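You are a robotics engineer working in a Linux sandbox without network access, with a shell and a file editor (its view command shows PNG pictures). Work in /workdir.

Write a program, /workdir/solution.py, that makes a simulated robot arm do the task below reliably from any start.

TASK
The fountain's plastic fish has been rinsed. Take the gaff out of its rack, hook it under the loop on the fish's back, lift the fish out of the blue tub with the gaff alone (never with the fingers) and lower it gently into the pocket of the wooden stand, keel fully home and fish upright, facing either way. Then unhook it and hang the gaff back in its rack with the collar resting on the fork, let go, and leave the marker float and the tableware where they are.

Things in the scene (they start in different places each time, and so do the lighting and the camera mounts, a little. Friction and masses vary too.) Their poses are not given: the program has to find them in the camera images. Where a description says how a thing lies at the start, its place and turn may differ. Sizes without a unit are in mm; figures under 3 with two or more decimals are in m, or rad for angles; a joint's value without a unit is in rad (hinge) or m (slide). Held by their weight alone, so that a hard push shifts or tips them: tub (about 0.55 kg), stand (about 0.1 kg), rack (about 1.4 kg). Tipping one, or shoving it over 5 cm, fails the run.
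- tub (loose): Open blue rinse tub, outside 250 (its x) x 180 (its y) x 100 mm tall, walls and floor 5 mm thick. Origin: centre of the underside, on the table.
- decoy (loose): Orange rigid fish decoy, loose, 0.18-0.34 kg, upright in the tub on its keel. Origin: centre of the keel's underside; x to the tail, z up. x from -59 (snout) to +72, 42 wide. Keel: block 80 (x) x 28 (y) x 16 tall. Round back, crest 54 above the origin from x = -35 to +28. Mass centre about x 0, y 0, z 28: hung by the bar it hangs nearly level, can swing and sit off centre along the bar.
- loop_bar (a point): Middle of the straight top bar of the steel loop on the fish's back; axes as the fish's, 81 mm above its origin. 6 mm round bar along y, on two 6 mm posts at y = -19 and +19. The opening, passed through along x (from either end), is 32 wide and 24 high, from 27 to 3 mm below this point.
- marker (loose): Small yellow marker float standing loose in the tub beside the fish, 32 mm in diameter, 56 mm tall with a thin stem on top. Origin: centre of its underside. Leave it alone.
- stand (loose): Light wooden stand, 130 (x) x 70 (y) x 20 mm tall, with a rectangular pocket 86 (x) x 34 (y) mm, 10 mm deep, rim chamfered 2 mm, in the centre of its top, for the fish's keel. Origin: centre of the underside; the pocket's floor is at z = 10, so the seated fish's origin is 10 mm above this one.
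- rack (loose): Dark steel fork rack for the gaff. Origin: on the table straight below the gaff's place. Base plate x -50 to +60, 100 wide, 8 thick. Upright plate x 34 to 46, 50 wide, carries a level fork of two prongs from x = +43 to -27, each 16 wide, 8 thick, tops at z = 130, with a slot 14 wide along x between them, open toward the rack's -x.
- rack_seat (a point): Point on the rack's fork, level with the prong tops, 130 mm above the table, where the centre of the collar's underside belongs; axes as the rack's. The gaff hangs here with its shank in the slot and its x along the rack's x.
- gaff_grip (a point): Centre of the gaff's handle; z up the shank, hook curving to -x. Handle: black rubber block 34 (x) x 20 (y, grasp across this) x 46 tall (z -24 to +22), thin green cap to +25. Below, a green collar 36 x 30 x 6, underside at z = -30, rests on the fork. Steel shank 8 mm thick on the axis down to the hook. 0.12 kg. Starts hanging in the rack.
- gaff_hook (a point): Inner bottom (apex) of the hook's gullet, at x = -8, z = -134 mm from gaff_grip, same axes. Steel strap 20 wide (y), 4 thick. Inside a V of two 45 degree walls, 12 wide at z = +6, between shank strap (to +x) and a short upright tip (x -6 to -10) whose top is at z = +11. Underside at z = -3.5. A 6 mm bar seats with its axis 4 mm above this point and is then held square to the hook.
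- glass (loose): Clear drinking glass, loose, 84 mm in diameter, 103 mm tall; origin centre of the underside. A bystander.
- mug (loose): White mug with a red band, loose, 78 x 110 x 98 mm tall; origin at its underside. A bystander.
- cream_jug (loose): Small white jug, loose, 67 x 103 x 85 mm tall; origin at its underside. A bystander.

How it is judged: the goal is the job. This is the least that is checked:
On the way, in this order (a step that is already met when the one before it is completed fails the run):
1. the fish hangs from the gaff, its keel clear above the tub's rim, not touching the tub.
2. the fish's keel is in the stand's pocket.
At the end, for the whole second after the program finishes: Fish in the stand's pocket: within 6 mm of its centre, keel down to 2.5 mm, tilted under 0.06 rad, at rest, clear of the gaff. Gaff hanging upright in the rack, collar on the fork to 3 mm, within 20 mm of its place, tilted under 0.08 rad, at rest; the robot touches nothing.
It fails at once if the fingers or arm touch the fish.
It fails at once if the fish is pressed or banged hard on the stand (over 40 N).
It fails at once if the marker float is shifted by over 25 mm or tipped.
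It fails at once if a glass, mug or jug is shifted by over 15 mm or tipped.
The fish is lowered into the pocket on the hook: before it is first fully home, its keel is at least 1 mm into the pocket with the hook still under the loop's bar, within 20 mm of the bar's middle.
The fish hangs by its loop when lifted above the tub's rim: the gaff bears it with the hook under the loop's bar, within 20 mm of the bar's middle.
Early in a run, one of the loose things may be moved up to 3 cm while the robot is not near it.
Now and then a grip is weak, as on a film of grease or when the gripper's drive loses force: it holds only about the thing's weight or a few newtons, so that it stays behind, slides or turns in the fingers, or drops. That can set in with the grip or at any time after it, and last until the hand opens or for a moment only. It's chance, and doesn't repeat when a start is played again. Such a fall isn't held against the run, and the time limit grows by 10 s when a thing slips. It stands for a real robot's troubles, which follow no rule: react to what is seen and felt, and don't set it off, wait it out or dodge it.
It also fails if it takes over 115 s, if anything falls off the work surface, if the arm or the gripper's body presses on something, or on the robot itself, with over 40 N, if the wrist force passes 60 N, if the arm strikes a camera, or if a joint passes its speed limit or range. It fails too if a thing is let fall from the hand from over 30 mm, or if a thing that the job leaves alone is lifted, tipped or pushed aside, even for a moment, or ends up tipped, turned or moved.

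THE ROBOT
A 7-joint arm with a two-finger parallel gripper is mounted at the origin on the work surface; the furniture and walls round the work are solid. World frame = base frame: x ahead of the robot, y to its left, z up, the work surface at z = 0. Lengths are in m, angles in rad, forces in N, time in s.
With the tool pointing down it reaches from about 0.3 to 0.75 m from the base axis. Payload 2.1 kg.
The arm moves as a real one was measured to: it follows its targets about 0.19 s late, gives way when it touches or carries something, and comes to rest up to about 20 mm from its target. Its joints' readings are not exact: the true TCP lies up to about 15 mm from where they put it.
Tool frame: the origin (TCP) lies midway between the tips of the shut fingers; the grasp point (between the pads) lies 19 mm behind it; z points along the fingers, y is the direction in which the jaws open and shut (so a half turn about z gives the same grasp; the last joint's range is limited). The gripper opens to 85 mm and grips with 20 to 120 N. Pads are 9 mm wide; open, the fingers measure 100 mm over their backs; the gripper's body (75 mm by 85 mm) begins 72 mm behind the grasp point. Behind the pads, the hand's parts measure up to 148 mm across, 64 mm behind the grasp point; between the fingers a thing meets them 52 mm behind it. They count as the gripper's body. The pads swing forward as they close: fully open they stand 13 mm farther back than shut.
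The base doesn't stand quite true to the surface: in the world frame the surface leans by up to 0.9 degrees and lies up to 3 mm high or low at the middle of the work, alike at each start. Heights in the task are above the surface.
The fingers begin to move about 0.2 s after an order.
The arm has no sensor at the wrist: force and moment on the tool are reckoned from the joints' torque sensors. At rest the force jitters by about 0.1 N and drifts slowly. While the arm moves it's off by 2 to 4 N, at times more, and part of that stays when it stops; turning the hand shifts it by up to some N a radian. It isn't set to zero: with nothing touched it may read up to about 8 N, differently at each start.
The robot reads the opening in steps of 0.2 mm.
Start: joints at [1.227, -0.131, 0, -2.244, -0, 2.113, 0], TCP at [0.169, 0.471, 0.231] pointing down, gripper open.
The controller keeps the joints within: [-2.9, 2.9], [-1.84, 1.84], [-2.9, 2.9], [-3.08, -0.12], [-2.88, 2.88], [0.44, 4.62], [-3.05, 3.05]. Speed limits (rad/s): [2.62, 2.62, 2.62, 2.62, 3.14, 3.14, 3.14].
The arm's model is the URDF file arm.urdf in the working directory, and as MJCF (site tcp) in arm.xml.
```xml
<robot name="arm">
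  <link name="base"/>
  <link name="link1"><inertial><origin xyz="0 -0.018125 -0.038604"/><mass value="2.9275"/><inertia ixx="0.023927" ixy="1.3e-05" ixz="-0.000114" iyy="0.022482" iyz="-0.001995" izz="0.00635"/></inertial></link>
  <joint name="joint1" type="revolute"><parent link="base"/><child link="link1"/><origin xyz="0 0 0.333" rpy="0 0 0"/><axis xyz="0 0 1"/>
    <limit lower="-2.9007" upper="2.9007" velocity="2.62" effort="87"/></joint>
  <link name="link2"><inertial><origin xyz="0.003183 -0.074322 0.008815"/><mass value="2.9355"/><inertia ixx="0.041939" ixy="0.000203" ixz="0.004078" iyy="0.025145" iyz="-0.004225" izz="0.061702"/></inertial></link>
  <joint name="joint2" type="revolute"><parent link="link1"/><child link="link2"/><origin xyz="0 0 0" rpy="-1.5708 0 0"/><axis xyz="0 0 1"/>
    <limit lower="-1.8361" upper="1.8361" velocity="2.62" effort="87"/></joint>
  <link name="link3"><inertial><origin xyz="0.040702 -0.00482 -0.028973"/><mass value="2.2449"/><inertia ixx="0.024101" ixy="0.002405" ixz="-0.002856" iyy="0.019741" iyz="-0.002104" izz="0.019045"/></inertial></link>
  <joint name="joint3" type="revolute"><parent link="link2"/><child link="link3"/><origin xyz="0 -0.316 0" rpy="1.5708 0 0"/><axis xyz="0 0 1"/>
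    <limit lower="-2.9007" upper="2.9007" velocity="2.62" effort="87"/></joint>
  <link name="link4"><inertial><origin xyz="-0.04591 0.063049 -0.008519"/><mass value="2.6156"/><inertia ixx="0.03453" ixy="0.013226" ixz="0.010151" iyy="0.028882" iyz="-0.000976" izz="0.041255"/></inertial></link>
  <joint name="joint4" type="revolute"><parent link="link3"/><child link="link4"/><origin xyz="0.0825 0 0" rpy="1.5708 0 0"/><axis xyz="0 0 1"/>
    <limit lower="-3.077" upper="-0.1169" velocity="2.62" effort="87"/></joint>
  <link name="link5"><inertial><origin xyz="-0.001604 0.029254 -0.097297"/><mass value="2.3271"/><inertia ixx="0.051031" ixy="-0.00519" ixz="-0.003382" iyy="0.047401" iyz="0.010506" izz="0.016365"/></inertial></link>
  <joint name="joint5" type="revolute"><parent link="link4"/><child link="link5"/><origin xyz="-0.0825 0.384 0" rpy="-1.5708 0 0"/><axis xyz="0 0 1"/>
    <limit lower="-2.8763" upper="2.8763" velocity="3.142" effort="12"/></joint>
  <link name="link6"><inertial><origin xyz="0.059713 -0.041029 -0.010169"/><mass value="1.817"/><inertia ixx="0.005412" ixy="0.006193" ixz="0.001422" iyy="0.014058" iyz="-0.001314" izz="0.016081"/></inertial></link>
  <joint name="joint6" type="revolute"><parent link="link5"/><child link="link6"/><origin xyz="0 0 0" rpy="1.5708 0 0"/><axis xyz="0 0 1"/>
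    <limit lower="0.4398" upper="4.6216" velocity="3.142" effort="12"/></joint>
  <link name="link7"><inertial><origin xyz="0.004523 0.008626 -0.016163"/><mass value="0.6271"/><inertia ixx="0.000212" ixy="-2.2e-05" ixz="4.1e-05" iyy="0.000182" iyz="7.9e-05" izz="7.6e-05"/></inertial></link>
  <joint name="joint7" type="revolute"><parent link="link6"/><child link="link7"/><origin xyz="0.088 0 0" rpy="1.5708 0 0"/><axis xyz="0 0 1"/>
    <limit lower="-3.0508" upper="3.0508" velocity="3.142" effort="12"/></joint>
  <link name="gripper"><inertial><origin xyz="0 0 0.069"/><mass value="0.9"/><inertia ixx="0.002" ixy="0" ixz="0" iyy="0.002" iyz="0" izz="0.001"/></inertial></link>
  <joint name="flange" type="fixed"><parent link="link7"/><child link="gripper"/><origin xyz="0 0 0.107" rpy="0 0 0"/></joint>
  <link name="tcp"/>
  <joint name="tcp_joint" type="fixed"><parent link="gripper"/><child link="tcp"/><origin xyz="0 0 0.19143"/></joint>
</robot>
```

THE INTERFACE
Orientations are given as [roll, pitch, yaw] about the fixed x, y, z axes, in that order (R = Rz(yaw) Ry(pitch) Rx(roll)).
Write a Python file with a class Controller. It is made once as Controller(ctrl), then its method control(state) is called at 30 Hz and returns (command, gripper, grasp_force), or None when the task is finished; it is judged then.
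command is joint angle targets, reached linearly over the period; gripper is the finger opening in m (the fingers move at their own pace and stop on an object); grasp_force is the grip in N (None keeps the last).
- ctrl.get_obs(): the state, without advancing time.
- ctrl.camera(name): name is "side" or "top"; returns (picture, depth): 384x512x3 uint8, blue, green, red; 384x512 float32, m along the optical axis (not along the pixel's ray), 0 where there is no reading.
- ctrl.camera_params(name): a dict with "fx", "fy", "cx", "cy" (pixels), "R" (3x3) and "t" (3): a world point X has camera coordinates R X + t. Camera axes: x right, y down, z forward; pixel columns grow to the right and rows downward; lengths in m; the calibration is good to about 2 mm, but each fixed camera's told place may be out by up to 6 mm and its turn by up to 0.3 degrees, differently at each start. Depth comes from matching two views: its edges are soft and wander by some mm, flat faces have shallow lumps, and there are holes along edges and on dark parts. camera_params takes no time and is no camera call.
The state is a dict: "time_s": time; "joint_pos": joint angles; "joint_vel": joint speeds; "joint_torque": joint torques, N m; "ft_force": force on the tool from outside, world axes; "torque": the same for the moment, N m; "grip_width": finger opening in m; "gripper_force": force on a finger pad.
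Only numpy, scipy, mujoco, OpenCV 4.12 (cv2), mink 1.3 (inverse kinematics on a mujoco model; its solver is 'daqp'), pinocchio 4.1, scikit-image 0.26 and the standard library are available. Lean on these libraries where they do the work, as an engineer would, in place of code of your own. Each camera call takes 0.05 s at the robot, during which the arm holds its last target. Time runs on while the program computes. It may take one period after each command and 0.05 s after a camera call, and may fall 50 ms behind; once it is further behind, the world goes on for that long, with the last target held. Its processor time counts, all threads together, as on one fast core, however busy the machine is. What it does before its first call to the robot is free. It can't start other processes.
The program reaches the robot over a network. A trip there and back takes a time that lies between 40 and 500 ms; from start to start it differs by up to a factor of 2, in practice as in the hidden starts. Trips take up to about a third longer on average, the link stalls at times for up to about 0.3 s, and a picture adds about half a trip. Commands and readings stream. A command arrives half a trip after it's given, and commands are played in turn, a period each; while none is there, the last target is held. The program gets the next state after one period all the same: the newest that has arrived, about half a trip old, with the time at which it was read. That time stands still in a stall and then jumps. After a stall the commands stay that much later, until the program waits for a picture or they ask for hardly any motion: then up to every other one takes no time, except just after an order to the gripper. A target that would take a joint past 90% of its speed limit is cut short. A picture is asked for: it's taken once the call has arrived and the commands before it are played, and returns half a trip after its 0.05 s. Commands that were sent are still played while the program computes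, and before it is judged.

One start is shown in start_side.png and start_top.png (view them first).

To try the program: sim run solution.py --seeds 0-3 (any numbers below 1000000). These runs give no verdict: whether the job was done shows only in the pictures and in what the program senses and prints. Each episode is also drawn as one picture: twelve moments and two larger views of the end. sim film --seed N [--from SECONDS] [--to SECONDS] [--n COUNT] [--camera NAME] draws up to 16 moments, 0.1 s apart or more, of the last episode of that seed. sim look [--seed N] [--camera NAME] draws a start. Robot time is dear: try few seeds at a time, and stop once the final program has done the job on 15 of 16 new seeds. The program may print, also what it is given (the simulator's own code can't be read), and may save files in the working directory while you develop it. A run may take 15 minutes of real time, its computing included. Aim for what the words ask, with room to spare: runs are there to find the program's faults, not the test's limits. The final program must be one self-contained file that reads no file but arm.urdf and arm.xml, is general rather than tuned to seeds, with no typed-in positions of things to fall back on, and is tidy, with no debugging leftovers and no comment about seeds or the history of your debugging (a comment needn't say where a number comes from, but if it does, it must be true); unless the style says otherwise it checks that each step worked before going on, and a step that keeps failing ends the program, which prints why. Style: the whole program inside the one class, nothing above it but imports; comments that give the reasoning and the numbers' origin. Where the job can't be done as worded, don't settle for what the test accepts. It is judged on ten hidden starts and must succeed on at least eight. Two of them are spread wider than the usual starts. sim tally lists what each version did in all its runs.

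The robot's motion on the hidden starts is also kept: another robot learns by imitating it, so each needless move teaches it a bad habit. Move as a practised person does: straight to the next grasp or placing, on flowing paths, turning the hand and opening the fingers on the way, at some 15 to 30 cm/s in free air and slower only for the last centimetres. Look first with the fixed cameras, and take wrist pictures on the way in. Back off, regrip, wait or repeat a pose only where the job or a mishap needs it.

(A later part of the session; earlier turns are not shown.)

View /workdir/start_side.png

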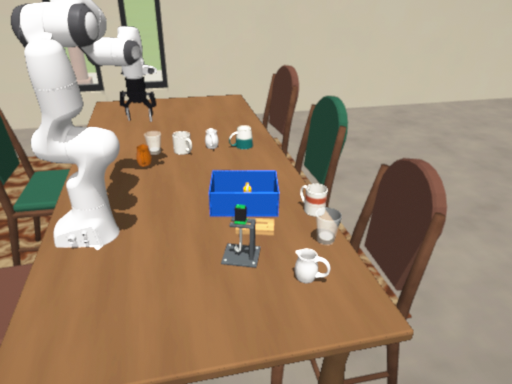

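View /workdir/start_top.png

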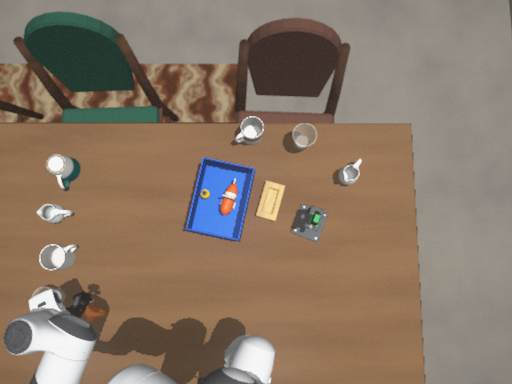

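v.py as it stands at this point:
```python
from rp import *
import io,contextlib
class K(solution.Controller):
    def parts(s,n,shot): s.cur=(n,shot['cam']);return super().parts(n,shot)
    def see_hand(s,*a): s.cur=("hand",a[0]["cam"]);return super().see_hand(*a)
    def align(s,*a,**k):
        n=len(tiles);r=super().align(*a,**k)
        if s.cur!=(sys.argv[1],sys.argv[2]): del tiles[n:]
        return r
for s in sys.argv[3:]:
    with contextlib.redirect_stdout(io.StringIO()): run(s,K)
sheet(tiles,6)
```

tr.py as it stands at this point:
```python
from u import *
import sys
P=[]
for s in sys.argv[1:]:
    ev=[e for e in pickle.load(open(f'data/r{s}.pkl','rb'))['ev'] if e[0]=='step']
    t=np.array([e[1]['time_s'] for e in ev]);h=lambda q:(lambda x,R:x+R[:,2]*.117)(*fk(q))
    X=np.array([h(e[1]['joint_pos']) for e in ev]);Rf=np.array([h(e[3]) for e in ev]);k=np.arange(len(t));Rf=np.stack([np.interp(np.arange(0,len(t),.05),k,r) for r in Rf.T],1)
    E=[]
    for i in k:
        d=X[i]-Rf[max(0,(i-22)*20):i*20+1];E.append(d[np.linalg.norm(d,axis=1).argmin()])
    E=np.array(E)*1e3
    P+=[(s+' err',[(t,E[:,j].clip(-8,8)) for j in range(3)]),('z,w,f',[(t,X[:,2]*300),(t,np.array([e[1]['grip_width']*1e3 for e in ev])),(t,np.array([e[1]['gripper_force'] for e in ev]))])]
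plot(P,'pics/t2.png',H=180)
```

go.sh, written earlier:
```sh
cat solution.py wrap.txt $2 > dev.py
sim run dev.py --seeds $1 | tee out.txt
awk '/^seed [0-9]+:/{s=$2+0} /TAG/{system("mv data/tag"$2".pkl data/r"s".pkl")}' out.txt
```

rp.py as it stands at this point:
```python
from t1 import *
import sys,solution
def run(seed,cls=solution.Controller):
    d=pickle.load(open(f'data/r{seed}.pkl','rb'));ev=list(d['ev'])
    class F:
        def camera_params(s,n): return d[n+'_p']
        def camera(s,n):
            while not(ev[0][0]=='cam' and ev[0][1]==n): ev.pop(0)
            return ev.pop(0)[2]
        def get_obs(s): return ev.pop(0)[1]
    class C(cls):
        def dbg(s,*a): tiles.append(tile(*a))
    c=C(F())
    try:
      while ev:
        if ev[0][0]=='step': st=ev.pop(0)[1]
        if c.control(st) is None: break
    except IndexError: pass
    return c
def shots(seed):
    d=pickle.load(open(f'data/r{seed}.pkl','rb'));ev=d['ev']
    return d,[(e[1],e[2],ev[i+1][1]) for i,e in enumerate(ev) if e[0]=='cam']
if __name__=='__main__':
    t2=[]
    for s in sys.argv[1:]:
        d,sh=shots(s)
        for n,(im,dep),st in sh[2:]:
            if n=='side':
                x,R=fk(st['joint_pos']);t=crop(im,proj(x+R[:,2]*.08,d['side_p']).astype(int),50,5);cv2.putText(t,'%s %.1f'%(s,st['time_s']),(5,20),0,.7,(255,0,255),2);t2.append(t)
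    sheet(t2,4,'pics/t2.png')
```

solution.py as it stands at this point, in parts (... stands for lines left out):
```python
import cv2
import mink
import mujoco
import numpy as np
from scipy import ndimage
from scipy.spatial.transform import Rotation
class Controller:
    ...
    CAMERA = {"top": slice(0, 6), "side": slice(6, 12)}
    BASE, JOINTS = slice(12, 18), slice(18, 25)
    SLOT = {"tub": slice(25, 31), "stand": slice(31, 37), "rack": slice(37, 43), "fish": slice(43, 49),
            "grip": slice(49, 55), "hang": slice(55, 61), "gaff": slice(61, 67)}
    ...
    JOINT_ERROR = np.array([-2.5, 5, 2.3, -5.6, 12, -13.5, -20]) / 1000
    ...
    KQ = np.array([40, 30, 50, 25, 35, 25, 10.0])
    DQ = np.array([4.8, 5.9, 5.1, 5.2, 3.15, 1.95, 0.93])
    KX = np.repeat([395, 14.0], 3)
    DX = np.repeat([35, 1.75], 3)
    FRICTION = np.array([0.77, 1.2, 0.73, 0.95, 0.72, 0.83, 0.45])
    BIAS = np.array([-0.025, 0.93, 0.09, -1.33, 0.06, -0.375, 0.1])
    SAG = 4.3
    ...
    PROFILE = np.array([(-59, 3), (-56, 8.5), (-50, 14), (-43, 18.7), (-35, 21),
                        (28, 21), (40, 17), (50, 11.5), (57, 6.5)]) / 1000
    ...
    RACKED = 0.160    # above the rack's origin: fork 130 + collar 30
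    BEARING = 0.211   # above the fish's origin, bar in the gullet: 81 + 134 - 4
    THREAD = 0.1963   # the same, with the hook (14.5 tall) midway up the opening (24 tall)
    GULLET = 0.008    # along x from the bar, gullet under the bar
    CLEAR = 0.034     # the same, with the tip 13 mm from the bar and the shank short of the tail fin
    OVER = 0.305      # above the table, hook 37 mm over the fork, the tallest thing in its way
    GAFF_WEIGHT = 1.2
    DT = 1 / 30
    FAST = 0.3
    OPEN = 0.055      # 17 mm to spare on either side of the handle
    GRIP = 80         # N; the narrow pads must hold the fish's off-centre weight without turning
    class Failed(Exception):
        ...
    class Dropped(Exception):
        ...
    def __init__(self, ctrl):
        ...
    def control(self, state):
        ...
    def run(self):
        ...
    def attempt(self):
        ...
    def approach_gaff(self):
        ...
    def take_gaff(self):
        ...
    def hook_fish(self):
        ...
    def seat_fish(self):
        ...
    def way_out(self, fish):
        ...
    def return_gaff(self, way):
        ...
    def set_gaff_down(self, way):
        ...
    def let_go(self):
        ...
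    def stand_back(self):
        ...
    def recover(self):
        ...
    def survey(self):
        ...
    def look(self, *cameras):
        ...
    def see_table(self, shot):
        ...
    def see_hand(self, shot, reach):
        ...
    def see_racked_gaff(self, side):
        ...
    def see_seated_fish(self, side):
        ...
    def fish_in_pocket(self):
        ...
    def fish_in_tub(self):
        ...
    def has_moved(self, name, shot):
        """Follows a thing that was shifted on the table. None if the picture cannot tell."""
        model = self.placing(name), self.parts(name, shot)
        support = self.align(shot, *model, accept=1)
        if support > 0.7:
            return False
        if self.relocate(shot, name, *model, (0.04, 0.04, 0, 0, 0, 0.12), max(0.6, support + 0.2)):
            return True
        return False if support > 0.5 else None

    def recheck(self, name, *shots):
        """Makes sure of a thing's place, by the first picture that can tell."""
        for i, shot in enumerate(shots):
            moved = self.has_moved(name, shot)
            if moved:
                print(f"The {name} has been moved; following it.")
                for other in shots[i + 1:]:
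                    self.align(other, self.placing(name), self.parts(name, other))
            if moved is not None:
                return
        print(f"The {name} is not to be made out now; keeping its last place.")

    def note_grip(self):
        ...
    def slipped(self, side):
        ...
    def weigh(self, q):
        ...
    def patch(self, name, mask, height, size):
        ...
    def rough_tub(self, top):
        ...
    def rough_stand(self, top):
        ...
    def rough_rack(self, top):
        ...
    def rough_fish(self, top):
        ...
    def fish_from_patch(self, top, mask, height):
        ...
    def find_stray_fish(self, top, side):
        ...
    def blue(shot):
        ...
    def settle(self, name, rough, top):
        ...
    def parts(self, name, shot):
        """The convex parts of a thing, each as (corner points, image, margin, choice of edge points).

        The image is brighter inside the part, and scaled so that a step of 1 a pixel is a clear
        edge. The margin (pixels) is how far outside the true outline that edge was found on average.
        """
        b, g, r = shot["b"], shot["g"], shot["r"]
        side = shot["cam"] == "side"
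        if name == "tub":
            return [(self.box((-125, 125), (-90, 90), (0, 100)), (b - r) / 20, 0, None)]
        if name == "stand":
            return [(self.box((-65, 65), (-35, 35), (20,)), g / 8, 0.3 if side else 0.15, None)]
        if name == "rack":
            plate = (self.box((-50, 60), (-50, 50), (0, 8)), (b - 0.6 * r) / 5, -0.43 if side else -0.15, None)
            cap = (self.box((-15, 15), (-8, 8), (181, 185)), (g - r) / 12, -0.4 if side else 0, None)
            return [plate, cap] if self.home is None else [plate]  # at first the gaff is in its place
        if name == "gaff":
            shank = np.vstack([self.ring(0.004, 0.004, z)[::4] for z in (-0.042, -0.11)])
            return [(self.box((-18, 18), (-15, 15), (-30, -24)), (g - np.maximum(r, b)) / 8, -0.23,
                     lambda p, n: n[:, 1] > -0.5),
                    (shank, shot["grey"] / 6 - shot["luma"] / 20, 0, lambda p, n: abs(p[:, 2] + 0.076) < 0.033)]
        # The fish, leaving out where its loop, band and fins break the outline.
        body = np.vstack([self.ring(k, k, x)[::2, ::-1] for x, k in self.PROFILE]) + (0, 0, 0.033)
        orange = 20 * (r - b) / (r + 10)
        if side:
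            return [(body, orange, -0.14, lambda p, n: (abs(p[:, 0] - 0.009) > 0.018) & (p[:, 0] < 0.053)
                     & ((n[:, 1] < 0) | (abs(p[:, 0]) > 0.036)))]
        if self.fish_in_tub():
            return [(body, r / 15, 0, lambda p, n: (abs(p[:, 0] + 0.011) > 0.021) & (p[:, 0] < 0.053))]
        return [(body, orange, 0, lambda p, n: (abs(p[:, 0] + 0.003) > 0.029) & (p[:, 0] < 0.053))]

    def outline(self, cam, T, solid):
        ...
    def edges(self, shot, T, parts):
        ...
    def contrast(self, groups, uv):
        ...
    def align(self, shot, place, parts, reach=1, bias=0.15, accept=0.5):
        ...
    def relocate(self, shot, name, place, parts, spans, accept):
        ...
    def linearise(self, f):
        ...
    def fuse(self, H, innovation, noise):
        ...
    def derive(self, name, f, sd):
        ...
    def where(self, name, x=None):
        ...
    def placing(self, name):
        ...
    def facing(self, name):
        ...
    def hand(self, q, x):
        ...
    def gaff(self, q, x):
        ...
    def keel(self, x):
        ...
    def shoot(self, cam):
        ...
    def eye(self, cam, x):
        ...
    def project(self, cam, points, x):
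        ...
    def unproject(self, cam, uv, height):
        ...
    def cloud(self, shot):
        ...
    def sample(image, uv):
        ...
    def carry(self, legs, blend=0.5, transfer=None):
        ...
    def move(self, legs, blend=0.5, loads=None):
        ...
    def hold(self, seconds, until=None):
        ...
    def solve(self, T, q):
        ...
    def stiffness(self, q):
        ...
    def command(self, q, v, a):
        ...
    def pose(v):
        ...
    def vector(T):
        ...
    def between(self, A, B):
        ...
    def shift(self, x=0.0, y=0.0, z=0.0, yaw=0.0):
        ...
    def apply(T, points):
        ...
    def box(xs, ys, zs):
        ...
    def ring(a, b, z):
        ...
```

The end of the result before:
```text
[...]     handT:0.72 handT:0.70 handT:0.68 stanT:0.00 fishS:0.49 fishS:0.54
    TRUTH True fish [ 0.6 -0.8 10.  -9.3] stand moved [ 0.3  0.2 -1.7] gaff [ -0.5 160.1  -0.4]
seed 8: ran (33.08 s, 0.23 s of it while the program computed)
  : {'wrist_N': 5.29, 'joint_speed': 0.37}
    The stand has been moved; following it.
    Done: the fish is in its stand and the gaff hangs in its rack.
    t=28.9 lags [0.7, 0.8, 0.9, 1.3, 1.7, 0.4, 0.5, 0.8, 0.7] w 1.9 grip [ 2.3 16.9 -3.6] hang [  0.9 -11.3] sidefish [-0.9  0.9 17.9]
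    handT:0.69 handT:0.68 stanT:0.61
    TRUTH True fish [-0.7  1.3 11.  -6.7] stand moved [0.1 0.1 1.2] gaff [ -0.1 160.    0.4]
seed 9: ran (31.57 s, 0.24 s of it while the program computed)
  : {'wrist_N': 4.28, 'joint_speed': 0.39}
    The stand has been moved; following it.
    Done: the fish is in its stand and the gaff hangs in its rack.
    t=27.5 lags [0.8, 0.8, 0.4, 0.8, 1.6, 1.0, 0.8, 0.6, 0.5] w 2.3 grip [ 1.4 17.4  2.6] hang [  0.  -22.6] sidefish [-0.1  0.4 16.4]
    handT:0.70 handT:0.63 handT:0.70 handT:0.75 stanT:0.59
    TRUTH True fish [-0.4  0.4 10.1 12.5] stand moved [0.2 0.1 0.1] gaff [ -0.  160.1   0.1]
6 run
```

```bash
cd /workdir; python - <<'E'
s=open('rp.py').read()
s=s.replace('import sys,solution','''import sys,types
solution=types.ModuleType('solution');exec(open('solution.py').read().replace("        if support > accept:\\n","        self.dbg(shot, uv, normals, offset, measured, strength, support)\\n        if support > accept:\\n"),solution.__dict__)''')
open('rp.py','w').write(s)
E
python v.py fish side 4 5 6 7 8 9; python tr.py 6 7 8
```

View /workdir/pics/t.png

View /workdir/pics/t2.png

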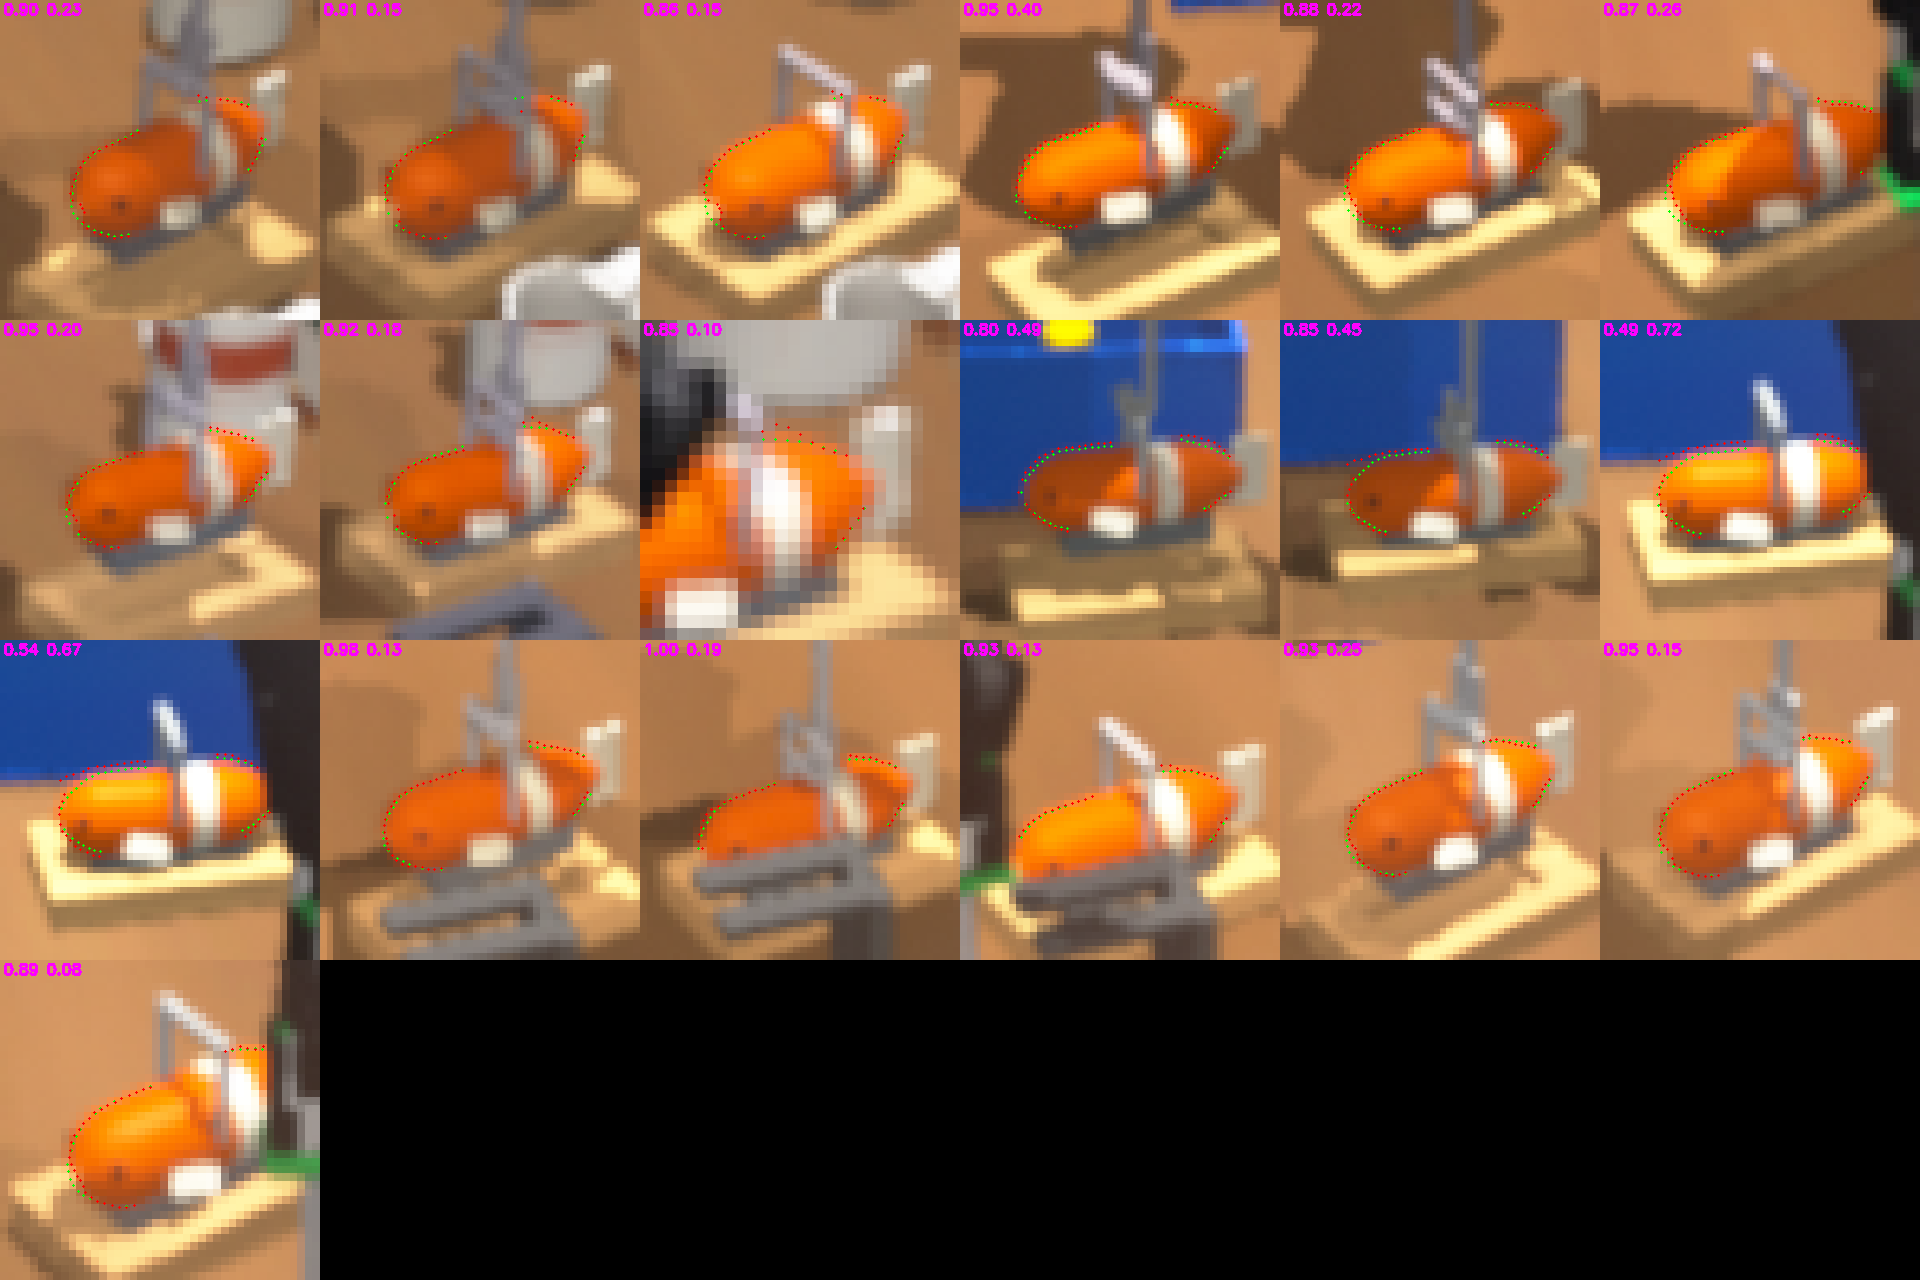

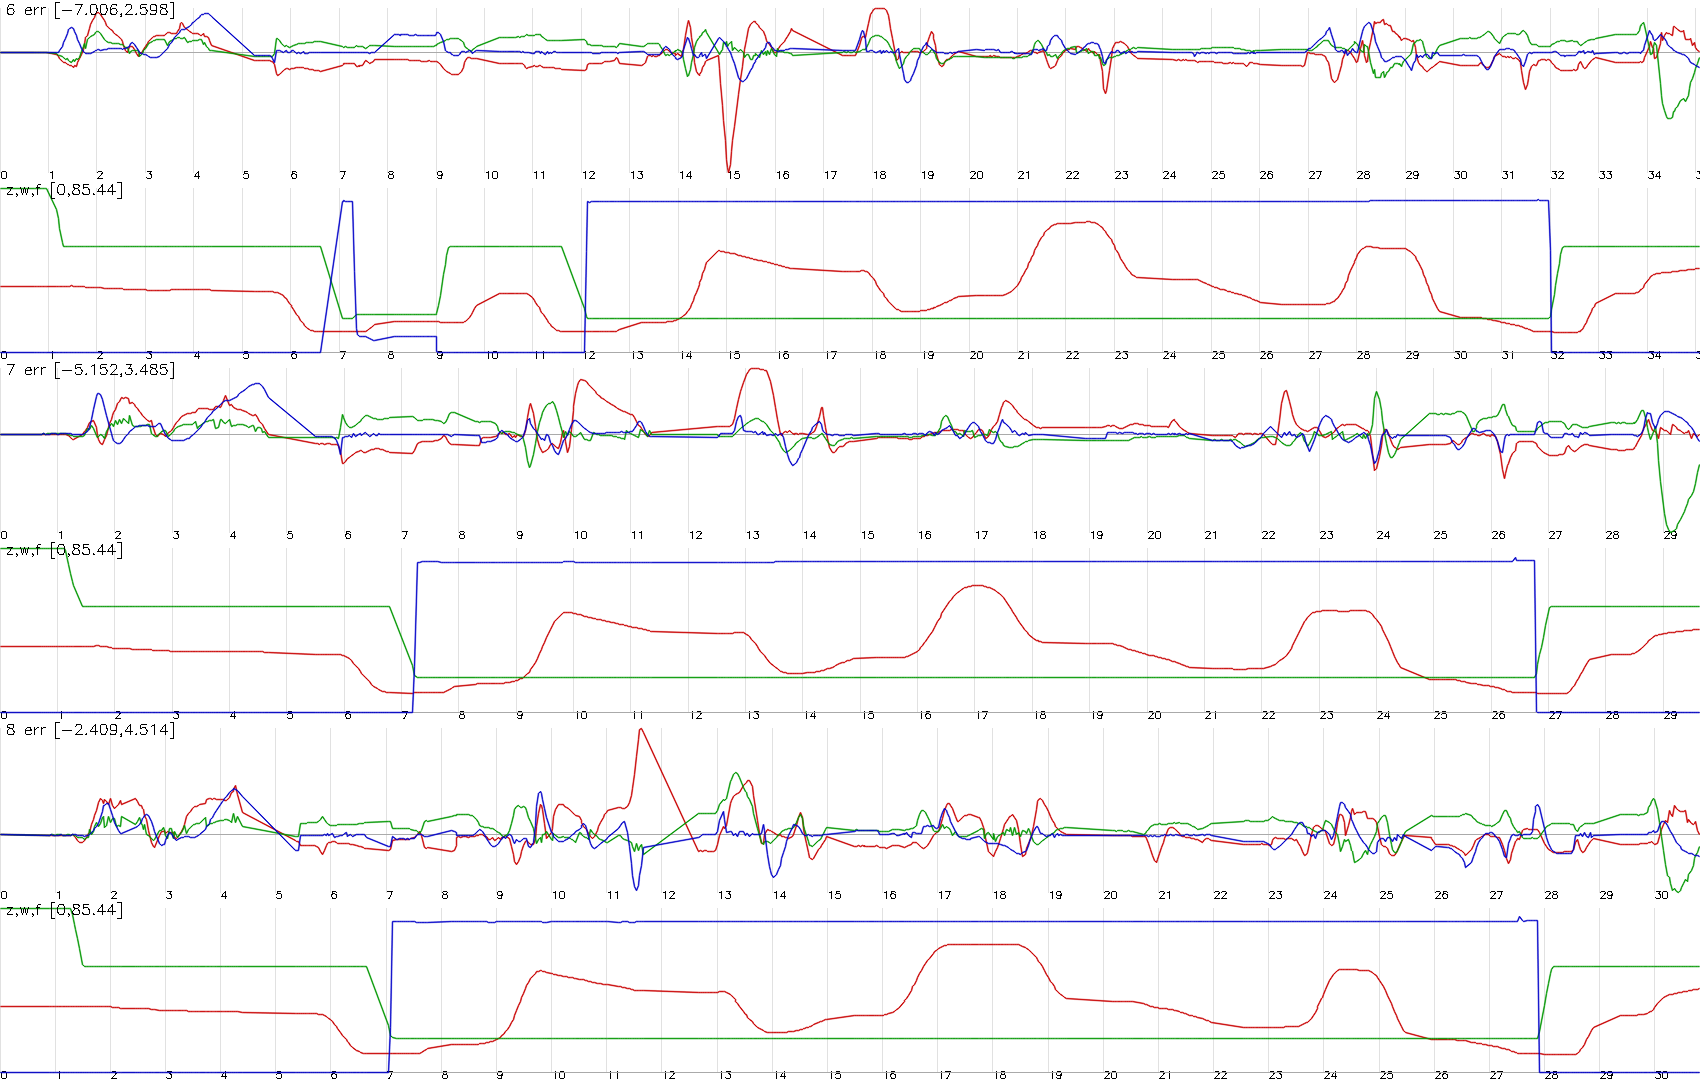

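```bash
cd /workdir; python - <<'E'
s=open('solution.py').read()
s=s.replace("20 * (r - b) / (r + 10)","20 * (r - b) / (np.maximum(r, b) + 10)")
a=s.index("        if support > 0.7:\n            return False");b=s.index("    def recheck")
s=s[:a]+'''        if support > 0.9:  # high, because a thing slid lengthwise keeps two thirds of its outline
            return False
        before = self.where(name)
        if self.relocate(shot, name, *model, (0.04, 0.04, 0, 0, 0, 0.12), max(0.6, support + 0.08)):
            return np.linalg.norm(self.between(before, self.where(name))[:3]) > 0.003
        return False if support > 0.5 else None

'''+s[b:]
open('solution.py','w').write(s)
E
grep -n "support > 0.9" solution.py; bash go.sh 10-19 epi.txt
```

```text
395:        if support > 0.9:  # high, because a thing slid lengthwise keeps two thirds of its outline
seed 10: ran (32.04 s, 0.31 s of it while the program computed)
  : {'wrist_N': 4.97, 'joint_speed': 0.37}
    The stand has been moved; following it.
    Done: the fish is in its stand and the gaff hangs in its rack.
    t=27.9 lags [0.6, 0.7, 0.3, 1.8, 1.2, 1.0, 0.7, 0.4, 0.4] w 2.5 grip [ 1.4 17.3  3.9] hang [ 0.1 20. ] sidefish [ 0.8  1.1 -3.3]
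    handT:0.75 handT:0.71 gaffS:0.71 handT:0.71 gaffS:0.75 handT:0.67 stanT:0.48
    TRUTH True fish [1.4 1.6 9.6 7.9] stand moved [-0.   0.1 -0.1] gaff [ -0.1 160.1   0.8]
seed 11: ran (61.83 s, 0.53 s of it while the program computed)
  : {'wrist_N': 5.39, 'joint_speed': 0.41}
    The grip is weak: the hook moved by 15 mm, the pads press with 8 N.
    The stand has been moved; following it.
    The grip is weak: the hook moved by 6 mm, the pads press with 78 N.
    The grip is weak: the hook moved by 4 mm, the pads press with 78 N.
    The grip is weak: the hook moved by 5 mm, the pads press with 78 N.
    The grip is weak: the hook moved by 4 mm, the pads press with 78 N.
    The grip is weak: the hook moved by 4 mm, the pads press with 78 N.
    The grip is weak: the hook moved by 3 mm, the pads press with 78 N.
    Stopped: four attempts did not seat the fish.
    t=57.4 lags [1.2, 1.3, 1.5, 1.2, 1.3, 0.5, 0.3, 1.0, 1.1, 1.1, 0.6, 0.3, 1.1, 1.0, 0.6, 0.8, 0.3, 0.9, 1.1] w 2.5 grip [ 1.  17.9 -6.5] hang [0. 0.] sidefish [-133.1  431.7   37.8]
    gaffS:0.24 gaffS:0.70 handT:0.72 stanT:0.16 gaffS:0.64 gaffS:0.75 gaffS:0.62 gaffS:0.62
    TRUTH True fish [-131.8  431.8    5.    35.8] stand moved [-0.3  0.2  2.5] gaff [ -0.3 160.1   0.5]
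seed 12: ran (30.58 s, 0.29 s of it while the program computed)
  : {'wrist_N': 4.35, 'joint_speed': 0.33}
    The stand has been moved; following it.
    Done: the fish is in its stand and the gaff hangs in its rack.
    t=26.4 lags [0.5, 0.7, 0.6, 0.5, 1.5, 0.9, 0.6, 0.4, 0.6] w 2.2 grip [ 0.8 17.1  1.1] hang [0.8 1.1] sidefish [ 0.4  0.3 -8.2]
    handT:0.73 handT:0.72 stanT:0.00
    TRUTH True fish [ 1.1  0.3 10.3  8.8] stand moved [-0.1  0.3  0.4] gaff [ -0.1 160.1   1. ]
seed 13: ran (33.12 s, 0.28 s of it while the program computed)
  : {'wrist_N': 5.16, 'joint_speed': 0.38}
    The stand has been moved; following it.
    Done: the fish is in its stand and the gaff hangs in its rack.
    t=29.1 lags [1.1, 1.1, 1.0, 0.7, 0.4, 0.5, 0.9, 1.2, 1.0] w 2.5 grip [ 1.8 17.  -0. ] hang [ 2.5 25.5] sidefish [ -1.6   1.7 -18.3]
    handT:0.70 stanT:0.25 handT:0.75 gaffS:0.74
    TRUTH True fish [-0.4  1.8  9.7 -3.4] stand moved [0.2 0.4 1.1] gaff [ -0.2 160.1  -0.3]
seed 14: ran (29.69 s, 0.33 s of it while the program computed)
  : {'wrist_N': 5.77, 'joint_speed': 0.38}
    The stand has been moved; following it.
    Done: the fish is in its stand and the gaff hangs in its rack.
    t=26.0 lags [1.2, 1.5, 0.9, 0.8, 1.3, 1.1, 0.5, 1.3, 1.3] w 3.6 grip [ 1.1 17.7 -5.4] hang [0.9 9.3] sidefish [ 0.3  0.2 -1.7]
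    handT:0.72 gaffS:0.74 gaffS:0.70 handT:0.67 stanT:0.34
    TRUTH True fish [ 0.2 -0.3 10.5 -5.7] stand moved [-0.4  0.  -1.8] gaff [ -0.2 160.1  -1.2]
seed 15: ran (31.46 s, 0.25 s of it while the program computed)
  : {'wrist_N': 6.63, 'joint_speed': 0.38}
    The stand has been moved; following it.
    Done: the fish is in its stand and the gaff hangs in its rack.
    t=27.5 lags [1.2, 0.7, 0.6, 0.3, 0.8, 0.8, 0.5, 1.2, 0.6] w 2.3 grip [ 1.8 17.7 -1.5] hang [0.1 4. ] sidefish [  0.2   0.1 -23. ]
    handT:0.72 handT:0.73 stanT:0.22 handS:0.67
    TRUTH True fish [ 0.6 -0.6 10.2 -5. ] stand moved [0.1 0.1 0.6] gaff [  0.3 160.1  -0.2]
seed 16: ran (32.01 s, 0.25 s of it while the program computed)
  : {'wrist_N': 4.15, 'joint_speed': 0.32}
    The stand has been moved; following it.
    Done: the fish is in its stand and the gaff hangs in its rack.
    t=27.5 lags [0.7, 0.8, 0.5, 0.5, 1.8, 1.4, 0.8, 0.5, 0.5] w 2.4 grip [ 2.1 16.5 -2. ] hang [ 1.8 -6.3] sidefish [0.2 0.8 8.5]
    handT:0.71 handT:0.74 handT:0.71 stanT:0.05
    TRUTH True fish [ 0.6  1.2 10.4  2.8] stand moved [-0.2  0.2  1.2] gaff [ -0.5 160.    0.1]
seed 17: ran (31.22 s, 0.28 s of it while the program computed)
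  : {'wrist_N': 5.12, 'joint_speed': 0.42}
    The stand has been moved; following it.
    Done: the fish is in its stand and the gaff hangs in its rack.
    t=27.4 lags [0.6, 0.7, 0.2, 0.4, 0.3, 0.4, 0.7, 0.5, 0.4] w 2.6 grip [-0.1 16.6  2. ] hang [  0.6 -30.6] sidefish [-0.3  0.2 32.4]
    tubT:0.74 tubT:0.75 tubT:0.75 handT:0.70 handT:0.70 handT:0.74 handT:0.75 stanT:0.04
    TRUTH True fish [-0.8  0.5 10.5  7.4] stand moved [-0.   0.2 -1.7] gaff [  0.2 160.   -0.2]
seed 18: ran (30.42 s, 0.27 s of it while the program computed)
  : {'wrist_N': 5.0, 'joint_speed': 0.37}
    The stand has been moved; following it.
    Done: the fish is in its stand and the gaff hangs in its rack.
    t=26.7 lags [0.9, 1.2, 0.8, 0.2, 1.0, 1.0, 1.1, 0.9, 0.9] w 2.1 grip [ 2.1 16.8 -1.5] hang [0.4 6.2] sidefish [ 0.1  2.7 19.5]
    handT:0.70 gaffS:0.64 handT:0.73 stanT:0.05 handT:0.68 gaffS:0.65
    TRUTH True fish [-0.8  1.9 10.9 -6.9] stand moved [ 0.2 -0.1  2.5] gaff [ -0.6 160.1  -0.1]
seed 19: ran (32.77 s, 0.39 s of it while the program computed)
  : {'wrist_N': 4.77, 'joint_speed': 0.36}
    The stand has been moved; following it.
    Done: the fish is in its stand and the gaff hangs in its rack.
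    t=28.3 lags [0.8, 0.7, 0.9, 0.1, 0.4, 0.9, 0.7, 0.8, 0.7] w 2.8 grip [ 2.4 17.1 -2.3] hang [ 1.2 27.7] sidefish [  0.1  -4.4 -99.6]
    handT:0.72 gaffS:0.69 handT:0.72 gaffS:0.67 gaffS:0.70 stanT:0.00 fishS:0.74 gaffS:0.70 gaffS:0.75 gaffS:0.68
    TRUTH True fish [ 0.3  0.6 10.1  2. ] stand moved [ 0.1  0.2 -0.4] gaff [ -0.4 160.1   0.8]
10 run
```

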